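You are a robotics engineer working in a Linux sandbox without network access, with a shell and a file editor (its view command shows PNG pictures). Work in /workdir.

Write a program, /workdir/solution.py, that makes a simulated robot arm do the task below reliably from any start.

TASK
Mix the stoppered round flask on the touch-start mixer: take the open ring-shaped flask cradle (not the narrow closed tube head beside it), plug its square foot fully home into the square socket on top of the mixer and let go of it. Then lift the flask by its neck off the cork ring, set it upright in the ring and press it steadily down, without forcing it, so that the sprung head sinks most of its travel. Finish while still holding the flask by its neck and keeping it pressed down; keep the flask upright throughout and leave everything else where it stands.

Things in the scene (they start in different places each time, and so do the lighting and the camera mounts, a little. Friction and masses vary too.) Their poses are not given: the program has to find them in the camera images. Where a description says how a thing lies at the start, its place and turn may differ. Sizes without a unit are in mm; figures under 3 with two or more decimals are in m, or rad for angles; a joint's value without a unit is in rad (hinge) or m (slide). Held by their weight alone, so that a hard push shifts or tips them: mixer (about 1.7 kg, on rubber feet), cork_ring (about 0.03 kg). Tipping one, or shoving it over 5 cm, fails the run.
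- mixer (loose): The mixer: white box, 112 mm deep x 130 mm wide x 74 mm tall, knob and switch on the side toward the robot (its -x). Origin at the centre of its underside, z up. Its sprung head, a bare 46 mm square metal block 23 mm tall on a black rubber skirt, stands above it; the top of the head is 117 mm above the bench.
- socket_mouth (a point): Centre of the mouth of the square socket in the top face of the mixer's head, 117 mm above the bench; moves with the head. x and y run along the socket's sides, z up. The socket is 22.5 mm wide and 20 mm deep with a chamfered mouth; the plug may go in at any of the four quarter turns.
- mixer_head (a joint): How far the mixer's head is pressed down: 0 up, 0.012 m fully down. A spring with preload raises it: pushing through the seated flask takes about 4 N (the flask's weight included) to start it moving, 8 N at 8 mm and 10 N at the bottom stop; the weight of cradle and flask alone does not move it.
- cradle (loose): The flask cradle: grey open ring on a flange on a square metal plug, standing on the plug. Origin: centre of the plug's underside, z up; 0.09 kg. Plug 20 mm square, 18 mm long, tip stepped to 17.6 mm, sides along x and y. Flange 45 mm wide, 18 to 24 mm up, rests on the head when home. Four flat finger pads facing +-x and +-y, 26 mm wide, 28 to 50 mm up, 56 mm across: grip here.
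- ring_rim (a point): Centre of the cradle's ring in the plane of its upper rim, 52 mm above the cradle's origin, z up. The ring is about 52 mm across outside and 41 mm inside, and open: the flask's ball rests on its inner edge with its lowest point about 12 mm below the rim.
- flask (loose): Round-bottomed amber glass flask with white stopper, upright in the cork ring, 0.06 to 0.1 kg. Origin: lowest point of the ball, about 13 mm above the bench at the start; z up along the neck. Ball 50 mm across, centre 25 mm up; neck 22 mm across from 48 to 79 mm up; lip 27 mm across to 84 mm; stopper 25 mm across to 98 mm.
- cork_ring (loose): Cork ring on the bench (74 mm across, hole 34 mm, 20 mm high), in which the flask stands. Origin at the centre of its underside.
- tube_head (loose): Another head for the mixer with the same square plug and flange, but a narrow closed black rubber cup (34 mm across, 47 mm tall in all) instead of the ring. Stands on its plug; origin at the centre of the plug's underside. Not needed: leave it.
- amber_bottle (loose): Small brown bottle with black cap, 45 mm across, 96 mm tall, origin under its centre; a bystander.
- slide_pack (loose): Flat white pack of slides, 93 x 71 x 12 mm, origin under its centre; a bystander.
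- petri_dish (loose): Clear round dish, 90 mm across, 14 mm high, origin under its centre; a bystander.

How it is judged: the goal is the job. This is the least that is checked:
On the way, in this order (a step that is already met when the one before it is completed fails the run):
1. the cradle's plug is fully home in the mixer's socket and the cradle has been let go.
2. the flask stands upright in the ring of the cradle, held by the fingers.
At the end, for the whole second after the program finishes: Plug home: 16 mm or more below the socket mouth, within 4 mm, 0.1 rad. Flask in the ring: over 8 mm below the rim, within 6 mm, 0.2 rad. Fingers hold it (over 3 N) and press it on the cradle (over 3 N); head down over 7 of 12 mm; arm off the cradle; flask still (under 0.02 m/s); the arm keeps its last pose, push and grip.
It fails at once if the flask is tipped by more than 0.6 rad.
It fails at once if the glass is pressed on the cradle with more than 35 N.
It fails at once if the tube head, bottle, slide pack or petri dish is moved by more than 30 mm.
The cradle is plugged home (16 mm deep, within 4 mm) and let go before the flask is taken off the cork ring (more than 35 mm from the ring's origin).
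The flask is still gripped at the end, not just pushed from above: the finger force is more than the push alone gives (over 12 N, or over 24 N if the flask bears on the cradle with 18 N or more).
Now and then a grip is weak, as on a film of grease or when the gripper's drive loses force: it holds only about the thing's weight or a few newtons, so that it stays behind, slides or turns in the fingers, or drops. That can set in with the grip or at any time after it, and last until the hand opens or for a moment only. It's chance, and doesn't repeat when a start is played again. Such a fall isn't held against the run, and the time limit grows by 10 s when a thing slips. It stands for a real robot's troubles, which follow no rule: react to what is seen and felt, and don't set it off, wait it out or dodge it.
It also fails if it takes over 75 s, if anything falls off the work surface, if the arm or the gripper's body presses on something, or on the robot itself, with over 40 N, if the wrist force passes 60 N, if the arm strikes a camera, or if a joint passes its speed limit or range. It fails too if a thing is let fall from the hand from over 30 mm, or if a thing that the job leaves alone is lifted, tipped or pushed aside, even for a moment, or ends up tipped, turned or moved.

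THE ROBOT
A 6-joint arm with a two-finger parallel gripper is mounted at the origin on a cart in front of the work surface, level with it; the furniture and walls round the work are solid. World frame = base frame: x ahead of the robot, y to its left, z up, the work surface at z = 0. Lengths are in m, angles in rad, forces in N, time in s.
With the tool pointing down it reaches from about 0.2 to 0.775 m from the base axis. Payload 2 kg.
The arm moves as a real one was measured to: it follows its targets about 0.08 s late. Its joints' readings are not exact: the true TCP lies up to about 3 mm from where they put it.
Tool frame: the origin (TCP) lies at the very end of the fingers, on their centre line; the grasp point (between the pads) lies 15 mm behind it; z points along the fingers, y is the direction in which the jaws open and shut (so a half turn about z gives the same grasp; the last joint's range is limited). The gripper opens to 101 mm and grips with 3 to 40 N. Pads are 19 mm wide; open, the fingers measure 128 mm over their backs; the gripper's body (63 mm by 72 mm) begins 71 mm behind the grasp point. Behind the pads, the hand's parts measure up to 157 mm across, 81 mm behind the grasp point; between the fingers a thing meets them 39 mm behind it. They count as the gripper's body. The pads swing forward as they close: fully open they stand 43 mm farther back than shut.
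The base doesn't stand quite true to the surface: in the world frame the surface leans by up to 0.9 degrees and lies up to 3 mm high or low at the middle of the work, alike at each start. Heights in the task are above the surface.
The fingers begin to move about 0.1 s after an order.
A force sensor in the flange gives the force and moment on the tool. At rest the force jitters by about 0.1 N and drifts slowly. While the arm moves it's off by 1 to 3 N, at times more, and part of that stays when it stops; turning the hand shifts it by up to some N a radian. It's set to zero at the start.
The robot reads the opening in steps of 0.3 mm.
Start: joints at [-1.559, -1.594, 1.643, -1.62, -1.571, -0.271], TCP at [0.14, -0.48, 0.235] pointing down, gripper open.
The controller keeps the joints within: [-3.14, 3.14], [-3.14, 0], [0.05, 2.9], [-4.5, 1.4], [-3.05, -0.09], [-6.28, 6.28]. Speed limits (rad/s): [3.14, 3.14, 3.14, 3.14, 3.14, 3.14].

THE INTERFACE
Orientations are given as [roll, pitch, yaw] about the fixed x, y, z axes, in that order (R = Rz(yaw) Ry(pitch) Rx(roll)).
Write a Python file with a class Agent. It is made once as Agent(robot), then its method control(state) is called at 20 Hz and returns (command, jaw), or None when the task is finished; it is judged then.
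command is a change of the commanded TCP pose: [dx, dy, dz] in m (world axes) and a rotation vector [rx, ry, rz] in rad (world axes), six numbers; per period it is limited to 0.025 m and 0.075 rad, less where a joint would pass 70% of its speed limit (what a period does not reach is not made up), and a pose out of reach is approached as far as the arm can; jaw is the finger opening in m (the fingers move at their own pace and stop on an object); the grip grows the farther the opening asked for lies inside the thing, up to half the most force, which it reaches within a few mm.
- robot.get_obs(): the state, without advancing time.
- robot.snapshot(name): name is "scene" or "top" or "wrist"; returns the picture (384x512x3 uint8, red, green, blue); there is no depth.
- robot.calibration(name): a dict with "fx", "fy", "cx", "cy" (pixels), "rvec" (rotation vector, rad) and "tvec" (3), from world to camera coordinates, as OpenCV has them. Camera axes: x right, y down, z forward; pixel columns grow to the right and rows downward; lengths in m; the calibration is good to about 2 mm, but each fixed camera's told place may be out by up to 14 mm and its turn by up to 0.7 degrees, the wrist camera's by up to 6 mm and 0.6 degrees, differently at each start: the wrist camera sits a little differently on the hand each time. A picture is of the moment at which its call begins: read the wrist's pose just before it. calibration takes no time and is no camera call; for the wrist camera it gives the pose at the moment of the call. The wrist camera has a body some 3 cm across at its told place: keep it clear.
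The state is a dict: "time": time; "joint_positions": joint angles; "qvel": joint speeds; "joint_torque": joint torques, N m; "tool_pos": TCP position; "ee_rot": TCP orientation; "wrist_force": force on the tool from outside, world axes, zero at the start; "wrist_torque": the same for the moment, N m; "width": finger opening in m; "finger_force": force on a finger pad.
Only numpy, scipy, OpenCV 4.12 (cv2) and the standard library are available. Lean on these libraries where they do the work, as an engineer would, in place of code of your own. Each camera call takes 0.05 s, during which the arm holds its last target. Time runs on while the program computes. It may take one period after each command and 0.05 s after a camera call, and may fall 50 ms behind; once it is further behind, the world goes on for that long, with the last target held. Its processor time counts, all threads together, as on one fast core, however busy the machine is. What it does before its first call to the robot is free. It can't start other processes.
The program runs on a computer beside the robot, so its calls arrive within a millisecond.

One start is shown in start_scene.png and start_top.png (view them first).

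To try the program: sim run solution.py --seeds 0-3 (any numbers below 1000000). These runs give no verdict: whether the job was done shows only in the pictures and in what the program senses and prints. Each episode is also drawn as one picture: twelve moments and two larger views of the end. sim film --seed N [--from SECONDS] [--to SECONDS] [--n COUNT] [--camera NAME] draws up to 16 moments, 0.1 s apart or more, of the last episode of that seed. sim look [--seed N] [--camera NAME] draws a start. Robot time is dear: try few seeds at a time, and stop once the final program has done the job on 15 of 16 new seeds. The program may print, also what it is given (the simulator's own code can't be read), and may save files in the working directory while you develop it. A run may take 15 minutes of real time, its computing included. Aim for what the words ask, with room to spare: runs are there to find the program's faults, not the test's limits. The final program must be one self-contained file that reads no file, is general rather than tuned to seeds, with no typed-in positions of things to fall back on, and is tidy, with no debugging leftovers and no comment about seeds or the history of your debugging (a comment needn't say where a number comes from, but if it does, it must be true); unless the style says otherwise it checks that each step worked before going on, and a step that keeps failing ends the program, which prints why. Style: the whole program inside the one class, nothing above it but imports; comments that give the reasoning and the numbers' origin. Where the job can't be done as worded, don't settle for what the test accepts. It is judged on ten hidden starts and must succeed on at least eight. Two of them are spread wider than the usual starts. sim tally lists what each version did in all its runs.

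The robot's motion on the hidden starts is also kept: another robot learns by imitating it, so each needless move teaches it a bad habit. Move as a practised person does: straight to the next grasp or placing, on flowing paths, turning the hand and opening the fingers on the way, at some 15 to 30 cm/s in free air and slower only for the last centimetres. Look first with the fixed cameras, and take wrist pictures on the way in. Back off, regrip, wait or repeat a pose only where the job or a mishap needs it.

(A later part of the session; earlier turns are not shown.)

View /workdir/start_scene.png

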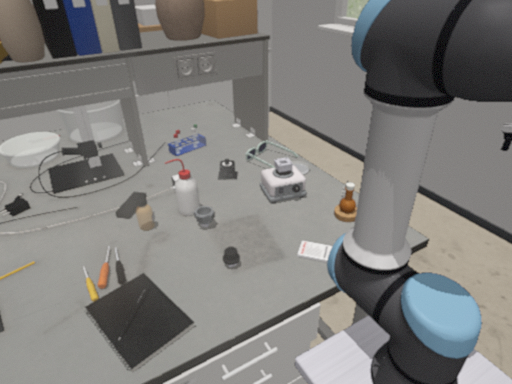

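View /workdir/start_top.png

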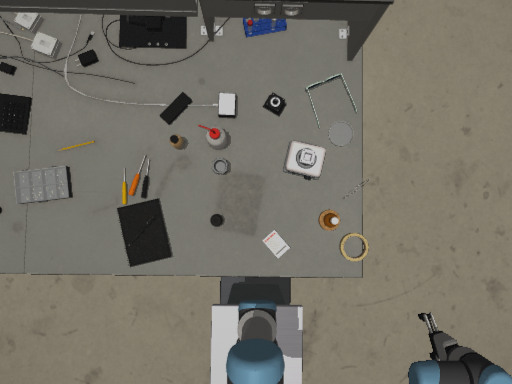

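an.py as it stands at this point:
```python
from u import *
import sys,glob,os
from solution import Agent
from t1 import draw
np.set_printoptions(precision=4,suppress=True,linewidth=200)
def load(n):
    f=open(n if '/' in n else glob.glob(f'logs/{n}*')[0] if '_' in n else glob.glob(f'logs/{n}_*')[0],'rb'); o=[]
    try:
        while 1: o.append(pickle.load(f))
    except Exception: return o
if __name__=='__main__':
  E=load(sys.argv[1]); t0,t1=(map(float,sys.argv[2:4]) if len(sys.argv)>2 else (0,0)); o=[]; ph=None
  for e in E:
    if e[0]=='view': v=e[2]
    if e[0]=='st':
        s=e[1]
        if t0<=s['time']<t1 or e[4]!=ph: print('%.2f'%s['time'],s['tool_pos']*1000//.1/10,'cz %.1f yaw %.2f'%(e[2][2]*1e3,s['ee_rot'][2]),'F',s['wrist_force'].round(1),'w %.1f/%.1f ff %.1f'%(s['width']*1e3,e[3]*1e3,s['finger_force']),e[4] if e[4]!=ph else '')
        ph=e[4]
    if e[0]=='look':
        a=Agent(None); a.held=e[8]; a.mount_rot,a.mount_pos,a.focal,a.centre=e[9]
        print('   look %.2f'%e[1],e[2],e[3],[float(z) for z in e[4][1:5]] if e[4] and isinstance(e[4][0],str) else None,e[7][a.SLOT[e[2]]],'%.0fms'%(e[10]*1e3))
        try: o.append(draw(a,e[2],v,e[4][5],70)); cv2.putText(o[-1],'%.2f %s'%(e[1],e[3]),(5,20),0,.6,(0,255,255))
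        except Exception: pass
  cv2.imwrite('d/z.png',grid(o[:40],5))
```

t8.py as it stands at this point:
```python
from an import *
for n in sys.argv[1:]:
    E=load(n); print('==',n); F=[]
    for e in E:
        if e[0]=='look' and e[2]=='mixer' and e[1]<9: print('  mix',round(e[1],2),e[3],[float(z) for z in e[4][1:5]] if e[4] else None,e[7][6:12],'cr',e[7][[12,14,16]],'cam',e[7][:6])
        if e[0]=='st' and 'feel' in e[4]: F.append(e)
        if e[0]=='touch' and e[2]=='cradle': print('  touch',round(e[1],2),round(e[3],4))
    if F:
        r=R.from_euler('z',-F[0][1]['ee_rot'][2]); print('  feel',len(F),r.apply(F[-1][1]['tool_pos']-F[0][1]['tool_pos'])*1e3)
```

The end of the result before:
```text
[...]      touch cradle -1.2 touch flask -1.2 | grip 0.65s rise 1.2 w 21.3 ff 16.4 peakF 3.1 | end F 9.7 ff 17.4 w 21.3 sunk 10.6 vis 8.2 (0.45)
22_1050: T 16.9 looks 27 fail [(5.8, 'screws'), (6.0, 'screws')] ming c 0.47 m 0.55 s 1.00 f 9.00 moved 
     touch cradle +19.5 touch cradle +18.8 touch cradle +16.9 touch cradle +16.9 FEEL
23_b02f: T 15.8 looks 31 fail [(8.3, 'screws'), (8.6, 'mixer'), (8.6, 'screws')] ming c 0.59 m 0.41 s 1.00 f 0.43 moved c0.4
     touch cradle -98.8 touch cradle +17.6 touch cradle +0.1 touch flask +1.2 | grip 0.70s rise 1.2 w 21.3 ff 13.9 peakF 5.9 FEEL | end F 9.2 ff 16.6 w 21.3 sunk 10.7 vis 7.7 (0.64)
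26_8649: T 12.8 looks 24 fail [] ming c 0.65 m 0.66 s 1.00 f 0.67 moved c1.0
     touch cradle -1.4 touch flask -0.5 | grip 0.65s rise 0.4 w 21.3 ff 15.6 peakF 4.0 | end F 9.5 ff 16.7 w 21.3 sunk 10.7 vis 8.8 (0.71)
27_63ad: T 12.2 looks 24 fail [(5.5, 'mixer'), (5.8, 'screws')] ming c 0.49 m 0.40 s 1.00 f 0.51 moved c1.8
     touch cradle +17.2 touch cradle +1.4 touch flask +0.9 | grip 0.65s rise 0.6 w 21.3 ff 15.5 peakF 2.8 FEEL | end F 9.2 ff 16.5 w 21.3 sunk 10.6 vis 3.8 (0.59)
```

```bash
cd /workdir; sed -i "s/e\[2\]=='mixer' and e\[1\]<9: print('  mix',/e[2] in('mixer','screws'): print('  ',e[2],/" t8.py; python3 t8.py 22 23 27 24; python3 an.py 23 4.3 7.2 | awk '$1<7.3 && $1!="look" || $1=="look"&&$2<9'| cut -c1-150; cat > t12.py <<'E'
from an import *
o=[]
for n in sys.argv[1:]:
    E=load(n);k=0
    for e in E:
        if e[0]=='view': v=e[2]
        if e[0]=='look' and e[2] in('screws','mixer') and e[4] and k<8:
            a=Agent(None); a.held=e[8]; a.mount_rot,a.mount_pos,a.focal,a.centre=e[9]; k+=1
            im=draw(a,e[2],v,e[4][5],60); cv2.putText(im,'%s %.2f %s v%.2f'%(n,e[1],e[3],v.speed),(5,20),0,.6,(0,0,255)); o.append(im)
cv2.imwrite('d/z.png',grid(o,5))
E
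python3 t12.py 22 23 27
```

View /workdir/d/z.png

```text
== 22
   mixer 5.8 True [0.47, 0.64, 55.0, 32.0] [ 0.499  -0.145   0.116  -0.0001 -0.0001 -2.059 ] cr [-0.0003 -0.0178 -0.0006] cam [0.0064 0.001  0.0011 0.0055 0.0075 0.0023]
   screws 5.8 False [0.18, 0.38, 8.0, 8.0] [ 0.499  -0.145   0.116  -0.0001 -0.0001 -2.059 ] cr [-0.0003 -0.0178 -0.0006] cam [0.0064 0.001  0.0011 0.0055 0.0075 0.0023]
   mixer 6.0 True [0.55, 0.55, 62.0, 10.0] [ 0.4992 -0.1451  0.116  -0.0002 -0.0001 -2.0541] cr [-0.0003 -0.0178 -0.0006] cam [0.0064 0.001  0.0011 0.0055 0.0075 0.0023]
   screws 6.0 False [0.22, 0.62, 8.0, 8.0] [ 0.4992 -0.1451  0.116  -0.0002 -0.0001 -2.0541] cr [-0.0003 -0.0178 -0.0006] cam [0.0064 0.001  0.0011 0.0055 0.0075 0.0023]
   mixer 6.25 True [0.7, 0.87, 55.0, 10.0] [ 0.4994 -0.1438  0.1162 -0.0003 -0.0001 -2.0473] cr [-0.0002 -0.0176 -0.0002] cam [0.0064 0.001  0.0011 0.0057 0.0078 0.0022]
   screws 6.25 True [0.54, 1.0, 4.0, 8.0] [ 0.4997 -0.1433  0.1166 -0.0004 -0.0007 -2.0459] cr [-0.0002 -0.0176 -0.0002] cam [0.0065 0.0009 0.0011 0.0058 0.0082 0.0022]
  touch 6.6 0.1357
   mixer 9.4 True [0.76, 0.91, 46.0, 55.0] [ 0.4999 -0.142   0.1168 -0.0004 -0.0008 -2.039 ] cr [ 0.0001 -0.0172 -0.0004] cam [0.0065 0.0009 0.001  0.0059 0.0086 0.0022]
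   screws 9.4 True [0.62, 1.0, 4.0, 10.0] [ 0.4999 -0.1421  0.1175 -0.0005 -0.001  -2.0449] cr [ 0.0001 -0.0172 -0.0004] cam [0.0065 0.0009 0.001  0.0059 0.0087 0.0022]
  touch 9.95 0.1354
   mixer 12.8 True [0.75, 0.94, 48.0, 55.0] [ 0.4998 -0.1421  0.1177 -0.0006 -0.0012 -2.0379] cr [-0.0001 -0.0174 -0.0006] cam [0.0066 0.0009 0.001  0.0059 0.0092 0.0021]
   screws 12.8 True [0.59, 1.0, 4.0, 10.0] [ 0.4999 -0.1421  0.1176 -0.0007 -0.0014 -2.0468] cr [-0.0001 -0.0174 -0.0006] cam [0.0066 0.0009 0.0009 0.006  0.0093 0.0021]
  touch 13.4 0.1339
   mixer 16.35 True [0.75, 0.96, 48.0, 55.0] [ 0.4998 -0.1421  0.1178 -0.0008 -0.0015 -2.039 ] cr [-0.0001 -0.0174 -0.0006] cam [0.0067 0.0009 0.0009 0.006  0.0098 0.0021]
   screws 16.35 True [0.63, 1.0, 4.0, 10.0] [ 0.4999 -0.1421  0.1178 -0.0009 -0.0016 -2.0464] cr [-0.0001 -0.0174 -0.0006] cam [0.0067 0.0009 0.0009 0.0061 0.0098 0.0021]
  touch 16.95 0.1341
  feel 114 [-1.7204 -1.0946 -4.0749]
== 23
  touch 6.4 0.0201
   mixer 8.35 True [0.37, 0.51, 49.0, 32.0] [ 0.5439 -0.105   0.1161 -0.0002 -0.0001 -1.8246] cr [ 0.0006 -0.0182  0.0007] cam [-0.0009 -0.0047 -0.0027 -0.0055 -0.0014  0.004 ]
   screws 8.35 False [0.12, 0.0, 4.0, 9.0] [ 0.5439 -0.105   0.1161 -0.0002 -0.0001 -1.8246] cr [ 0.0006 -0.0182  0.0007] cam [-0.0009 -0.0047 -0.0027 -0.0055 -0.0014  0.004 ]
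   mixer 8.6 False [0.43, 0.32, 59.0, 11.0] [ 0.5439 -0.105   0.1161 -0.0002 -0.0001 -1.8246] cr [ 0.0006 -0.0182  0.0007] cam [-0.0009 -0.0047 -0.0027 -0.0055 -0.0014  0.004 ]
   mixer 8.6 True [0.43, 0.41, 58.0, 54.0] [ 0.5433 -0.107   0.1161 -0.0002 -0.0002 -1.76  ] cr [ 0.0006 -0.0182  0.0007] cam [-0.0009 -0.0047 -0.0027 -0.0055 -0.0014  0.004 ]
   screws 8.6 False [0.17, 0.5, 8.0, 10.0] [ 0.5433 -0.107   0.1161 -0.0002 -0.0002 -1.76  ] cr [ 0.0006 -0.0182  0.0007] cam [-0.0009 -0.0047 -0.0027 -0.0055 -0.0014  0.004 ]
   mixer 8.8 True [0.65, 0.71, 52.0, 10.0] [ 0.5434 -0.1061  0.1163 -0.0003 -0.0001 -1.776 ] cr [ 0.0006 -0.0183  0.0003] cam [-0.0009 -0.0047 -0.0027 -0.0053 -0.0015  0.0039]
   screws 8.8 True [0.39, 1.0, 4.0, 10.0] [ 0.544  -0.105   0.116  -0.001  -0.0011 -1.814 ] cr [ 0.0006 -0.0183  0.0003] cam [-0.0009 -0.0047 -0.0028 -0.0052 -0.0012  0.0039]
  touch 9.2 0.1339
  touch 10.4 0.1165
  feel 15 [-0.0398  0.489  -2.389 ]
== 27
   mixer 5.5 False [0.49, 0.38, 48.0, 31.0] [ 0.6274 -0.1002  0.1157  0.      0.     -0.4363] cr [-0.0004 -0.0178  0.001 ] cam [ 0.0031 -0.0021 -0.0004 -0.0019  0.0096  0.0107]
   mixer 5.8 True [0.52, 0.4, 58.0, 32.0] [ 0.6272 -0.1099  0.1157 -0.0001 -0.0001 -0.4302] cr [-0.0004 -0.0178  0.001 ] cam [ 0.0031 -0.0021 -0.0004 -0.0018  0.0094  0.0107]
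   screws 5.8 False [0.14, 0.0, 8.0, 8.0] [ 0.6272 -0.1099  0.1157 -0.0001 -0.0001 -0.4302] cr [-0.0004 -0.0178  0.001 ] cam [ 0.0031 -0.0021 -0.0004 -0.0018  0.0094  0.0107]
   mixer 6.1 True [0.62, 0.78, 54.0, 10.0] [ 0.6272 -0.1099  0.1158 -0.0001  0.0001 -0.43  ] cr [-0.0007 -0.0181  0.0008] cam [ 0.003  -0.002  -0.0003 -0.002   0.0088  0.0111]
   screws 6.1 True [0.42, 1.0, 4.0, 8.0] [ 0.6268 -0.1096  0.1158 -0.0002 -0.0005 -0.4524] cr [-0.0007 -0.0181  0.0008] cam [ 0.003  -0.002  -0.0004 -0.002   0.0091  0.0111]
  touch 6.5 0.1331
  touch 6.95 0.1174
  feel 1 [0. 0. 0.]
== 24
   mixer 5.0 True [0.65, 0.75, 63.0, 32.0] [ 0.5601 -0.0974  0.1165  0.0003 -0.0001 -1.2872] cr [ 0.     -0.0182  0.0016] cam [ 0.0026 -0.0025 -0.0012  0.0049  0.0061  0.0047]
   screws 5.0 True [0.59, 1.0, 8.0, 8.0] [ 0.5598 -0.0974  0.1173  0.0008  0.0002 -1.2877] cr [ 0.     -0.0182  0.0016] cam [ 0.0026 -0.0025 -0.0013  0.0049  0.0063  0.0047]
   mixer 5.2 True [0.68, 0.86, 63.0, 8.0] [ 0.56   -0.0975  0.1173  0.0009  0.0001 -1.2876] cr [ 0.     -0.0182  0.0016] cam [ 0.0026 -0.0025 -0.0013  0.0048  0.0064  0.0048]
   screws 5.2 True [0.58, 1.0, 8.0, 6.0] [ 0.56   -0.0971  0.1171  0.0004 -0.     -1.2874] cr [ 0.     -0.0182  0.0016] cam [ 0.0026 -0.0026 -0.0013  0.005   0.0064  0.0047]
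   mixer 5.45 True [0.72, 0.87, 54.0, 8.0] [ 0.5601 -0.097   0.1172  0.0003 -0.0002 -1.2875] cr [ 0.0001 -0.0186  0.0012] cam [ 0.0025 -0.0026 -0.0012  0.005   0.0057  0.0046]
   screws 5.45 True [0.6, 1.0, 4.0, 6.0] [ 0.5601 -0.0966  0.1171  0.0004 -0.0005 -1.2872] cr [ 0.0001 -0.0186  0.0012] cam [ 0.0026 -0.0026 -0.0012  0.0051  0.0059  0.0046]
0.00 [ 139.5 -480.2  234.9] cz 235.0 yaw -1.29 F [0. 0. 0.] w 100.8/66.0 ff 0.0 _reach/_travel
   look 2.70 cradle True [0.43, 0.59, 91.0, 41.0] [ 0.4876  0.1908  0.0008  0.0003  0.     -0.1932] 200ms
   look 3.05 cradle True [0.45, 0.66, 113.0, 8.0] [ 0.4874  0.1892  0.0004 -0.0014 -0.0001 -1.7755] 44ms
   look 3.35 cradle True [0.51, 0.69, 112.0, 7.0] [ 0.4861  0.1877 -0.0016 -0.0017 -0.0013 -1.7761] 37ms
3.95 [485.7 187.8  12.8] cz 16.8 yaw -1.78 F [ 0.5 -0.5  0.6] w 65.9/51.0 ff 0.0 _fit_cradle/_fingers_settled
4.15 [485.9 187.8  12.4] cz 18.5 yaw -1.78 F [ 0.6 -0.7  7.1] w 55.7/51.0 ff 18.7 _fit_cradle/_carry/_travel
4.30 [485.5 187.9  16. ] cz 34.3 yaw -1.78 F [-0.2 -1.  -1.1] w 55.7/51.0 ff 21.3 
   look 4.35 cradle True [0.58, 0.91, 95.0, 22.0] [-0.0013  0.     -0.0181 -0.0004  0.0131 -0.0001] 72ms
   look 4.35 cradle True [0.59, 0.86, 95.0, 13.0] [-0.0005  0.     -0.0177 -0.0005  0.0012 -0.0003] 36ms
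4.35 [485.4 187.9  20.3] cz 43.0 yaw -1.78 F [ 0.4 -1.1 -1.6] w 55.7/51.0 ff 21.3 
4.45 [485.8 188.1  29.6] cz 53.5 yaw -1.78 F [ 1.  -0.8 -2.4] w 55.7/51.0 ff 21.3 
4.50 [485.2 188.   35. ] cz 65.8 yaw -1.78 F [ 0.5 -0.8 -3. ] w 55.7/51.0 ff 21.3 
4.55 [485.1 188.1  43.9] cz 79.8 yaw -1.78 F [ 1.1 -0.6 -2.3] w 55.7/51.0 ff 21.3 
4.60 [485.1 188.3  55.2] cz 93.5 yaw -1.78 F [ 0.4 -0.8 -1.1] w 55.7/51.0 ff 21.3 
4.65 [485.2 188.2  68.2] cz 107.0 yaw -1.78 F [ 1.1  0.1 -1.6] w 55.7/51.0 ff 21.3 
4.70 [485.4 187.3  81.9] cz 119.8 yaw -1.78 F [ 1.7  0.9 -0.5] w 55.7/51.0 ff 21.3 
4.75 [485.9 185.   95.6] cz 131.7 yaw -1.80 F [ 1.7  1.2 -1.2] w 55.7/51.0 ff 21.3 
4.80 [486.7 181.  108.8] cz 142.2 yaw -1.81 F [ 2.   1.3 -0.8] w 55.7/51.0 ff 21.3 
   look 4.85 cradle True [0.61, 0.87, 95.0, 22.0] [-0.0012  0.     -0.018  -0.0007  0.0101 -0.0005] 68ms
   look 4.85 cradle True [0.61, 0.85, 95.0, 13.0] [-0.0005  0.     -0.0177 -0.0009  0.001  -0.0006] 34ms
4.85 [487.8 175.  121.2] cz 148.0 yaw -1.82 F [ 1.8  0.3 -1.1] w 55.9/51.0 ff 9.5 
4.95 [490.5 163.8 137.5] cz 150.1 yaw -1.83 F [ 1.1 -0.1 -0.9] w 55.4/51.0 ff 30.7 
5.00 [490.9 159.5 141.4] cz 150.1 yaw -1.83 F [ 0.9 -0.7  0.2] w 55.4/51.0 ff 30.6 
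   look 5.05 cradle True [0.58, 0.89, 95.0, 22.0] [-0.0001 -0.     -0.0206 -0.001  -0.0041 -0.0008] 64ms
   look 5.05 cradle True [0.62, 0.91, 95.0, 13.0] [-0.0003 -0.     -0.0208 -0.0012 -0.0004 -0.0009] 32ms
5.05 [491.7 155.8 144.6] cz 150.1 yaw -1.83 F [ 1.2 -2.2  0.7] w 55.4/51.0 ff 30.6 
5.15 [491.9 154.  146.1] cz 150.1 yaw -1.83 F [ 0.6 -1.  -0.2] w 55.4/51.0 ff 30.7 
5.20 [491.6 155.  146.1] cz 150.1 yaw -1.82 F [ 1.1 -1.4 -0.6] w 55.4/51.0 ff 30.7 
5.25 [491.1 157.5 146. ] cz 150.1 yaw -1.81 F [ 1.1 -2.2 -0.8] w 55.4/51.0 ff 30.7 
5.30 [490.2 161.8 145.9] cz 148.7 yaw -1.80 F [ 1.3 -1.7 -0.5] w 55.4/51.0 ff 30.7 
5.35 [489.  167.5 145.7] cz 144.0 yaw -1.79 F [ 1.8 -1.6 -0.1] w 55.4/51.0 ff 30.7 
5.40 [488.  173.  144.7] cz 136.5 yaw -1.78 F [ 1.  -0.7  1.6] w 55.4/51.0 ff 30.7 
5.45 [487.2 177.6 141.4] cz 127.0 yaw -1.78 F [ 0.5 -0.2  1.4] w 55.4/51.0 ff 30.7 
5.50 [486.6 181.2 135.5] cz 115.5 yaw -1.78 F [ 0.5 -0.1  1.4] w 55.4/51.0 ff 30.7 
5.55 [486.1 183.9 127.1] cz 102.2 yaw -1.78 F [0.4 0.3 0.9] w 55.4/51.0 ff 30.7 
5.60 [485.8 185.8 116.6] cz 88.2 yaw -1.78 F [ 1.1 -1.3 -1.4] w 55.4/51.0 ff 30.7 
5.65 [485.6 187.1 104.3] cz 74.9 yaw -1.78 F [0.7 0.2 0. ] w 55.4/51.0 ff 30.7 
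5.70 [485.4 187.8  90.8] cz 63.4 yaw -1.78 F [ 0.6 -0.5  0.2] w 55.4/51.0 ff 30.7 
5.75 [485.3 188.1  77.3] cz 53.6 yaw -1.78 F [-0.4 -0.8 -0.9] w 55.4/51.0 ff 30.7 
5.80 [485.2 188.1  64.9] cz 45.5 yaw -1.78 F [ 0.1 -0.5 -1. ] w 55.4/51.0 ff 30.7 
5.85 [485.2 187.9  54.2] cz 39.3 yaw -1.78 F [-0.4 -1.6 -2.4] w 55.4/51.0 ff 30.7 
5.90 [485.2 187.8  45.3] cz 34.7 yaw -1.78 F [ 0.7 -0.1 -1.9] w 55.4/51.0 ff 30.7 
5.95 [485.2 187.7  38.1] cz 32.0 yaw -1.78 F [ 0.3 -0.5 -1.9] w 55.4/51.0 ff 30.7 
6.00 [485.2 187.7  32.7] cz 30.0 yaw -1.78 F [-0.4  0.5 -1.5] w 55.4/51.0 ff 30.7 
6.05 [485.3 187.6  29. ] cz 28.0 yaw -1.78 F [ 0.1  0.  -0.2] w 55.4/51.0 ff 30.7 
6.10 [485.4 187.6  26.5] cz 26.0 yaw -1.78 F [ 0.3 -0.6 -0.6] w 55.4/51.0 ff 30.7 
6.15 [485.5 187.6  24.5] cz 24.0 yaw -1.78 F [ 0.8 -0.2  0.3] w 55.4/51.0 ff 30.7 
6.20 [485.6 187.6  22.5] cz 22.0 yaw -1.78 F [ 0.3 -0.1  0.3] w 55.4/51.0 ff 30.7 
6.25 [485.6 187.6  20.5] cz 20.0 yaw -1.78 F [ 1.2 -0.4  0.3] w 55.4/51.0 ff 30.7 
6.30 [485.6 187.6  18.5] cz 18.1 yaw -1.78 F [ 0.3 -0.7  0.6] w 55.4/51.0 ff 30.7 
6.35 [485.7 187.5  16.5] cz 17.6 yaw -1.78 F [ 0.8 -0.6 -0.1] w 55.4/51.0 ff 30.7 
6.40 [485.8 187.5  14.8] cz 17.6 yaw -1.78 F [-4.2 -1.6 25.3] w 55.4/66.0 ff 27.6 _let_go/_fingers_settled
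6.45 [486.7 187.7  14.7] cz 17.6 yaw -1.78 F [-4.9 -0.8 28.4] w 55.4/66.0 ff 27.8 
6.50 [486.9 187.7  14.7] cz 17.6 yaw -1.78 F [-4.9 -0.6 27.3] w 55.4/66.0 ff 27.7 
6.55 [486.2 187.6  13.8] cz 17.6 yaw -1.78 F [ 0.2 -0.7  0.3] w 60.5/66.0 ff 0.0 
   look 6.60 cradle True [0.59, 0.86, 112.0, 40.0] [ 0.4872  0.188  -0.0011 -0.0042  0.0157 -1.7732] 151ms
6.60 [485.8 187.5  13.3] cz 17.3 yaw -1.78 F [ 0.7 -0.5  0.8] w 65.6/66.0 ff 0.0 _reach/_travel
6.70 [485.8 187.6  13.1] cz 17.3 yaw -1.78 F [ 0.5 -0.7  1.1] w 65.9/51.0 ff 0.0 _fit_cradle/_fingers_settled
6.75 [486.4 187.9  13. ] cz 17.3 yaw -1.78 F [ 0.8 -0.3  0.8] w 65.9/51.0 ff 0.0 
6.80 [486.8 188.1  12.9] cz 17.3 yaw -1.78 F [ 0.6 -0.1  0.4] w 65.9/51.0 ff 0.0 
6.85 [486.9 188.1  12.9] cz 17.3 yaw -1.77 F [ 0.5 -0.   0.4] w 61.1/51.0 ff 0.0 
6.90 [487.  188.1  12.9] cz 19.0 yaw -1.77 F [-0.3 -0.   8.2] w 55.7/51.0 ff 18.5 _fit_cradle/_carry/_travel
6.95 [487.  188.2  13.1] cz 22.5 yaw -1.77 F [ 0.4 -0.2 -0.6] w 55.7/51.0 ff 21.1 
7.00 [486.7 188.1  14. ] cz 27.8 yaw -1.77 F [ 0.2 -0.6 -0.7] w 55.7/51.0 ff 21.1 
7.05 [486.6 188.1  16.5] cz 34.8 yaw -1.77 F [ 0.3 -0.4 -1.5] w 55.7/51.0 ff 21.1 
   look 7.10 cradle True [0.59, 0.89, 95.0, 22.0] [ 0.      0.     -0.0186 -0.0004  0.0083 -0.0003] 70ms
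   look 7.10 cradle True [0.59, 0.89, 95.0, 13.0] [ 0.0005  0.     -0.0184 -0.0006  0.0007 -0.0006] 36ms
7.10 [486.5 188.2  20.8] cz 43.5 yaw -1.77 F [ 1.  -0.3 -1.9] w 55.7/51.0 ff 21.1 
   look 7.60 cradle True [0.61, 0.91, 95.0, 22.0] [ 0.0001  0.     -0.0185 -0.0011  0.0072 -0.001 ] 72ms
   look 7.60 cradle True [0.61, 0.92, 95.0, 13.0] [ 0.0006  0.     -0.0182 -0.0013  0.0007 -0.0013] 38ms
   look 8.35 mixer True [0.37, 0.51, 49.0, 32.0] [ 0.5439 -0.105   0.1161 -0.0002 -0.0001 -1.8246] 72ms
   look 8.35 screws False [0.12, 0.0, 4.0, 9.0] [ 0.5439 -0.105   0.1161 -0.0002 -0.0001 -1.8246] 28ms
   look 8.60 mixer False [0.43, 0.32, 59.0, 11.0] [ 0.5439 -0.105   0.1161 -0.0002 -0.0001 -1.8246] 48ms
   look 8.60 mixer True [0.43, 0.41, 58.0, 54.0] [ 0.5433 -0.107   0.1161 -0.0002 -0.0002 -1.76  ] 76ms
   look 8.60 screws False [0.17, 0.5, 8.0, 10.0] [ 0.5433 -0.107   0.1161 -0.0002 -0.0002 -1.76  ] 24ms
   look 8.80 cradle True [0.6, 0.87, 95.0, 22.0] [ 0.0004  0.     -0.0184 -0.0015  0.0032 -0.0015] 71ms
   look 8.80 cradle True [0.6, 0.87, 95.0, 13.0] [ 0.0006 -0.     -0.0183 -0.0016  0.0003 -0.0017] 36ms
   look 8.80 mixer True [0.65, 0.71, 52.0, 10.0] [ 0.5434 -0.1061  0.1163 -0.0003 -0.0001 -1.776 ] 68ms
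   look 8.80 screws True [0.39, 1.0, 4.0, 10.0] [ 0.544  -0.105   0.116  -0.001  -0.0011 -1.814 ] 28ms
```

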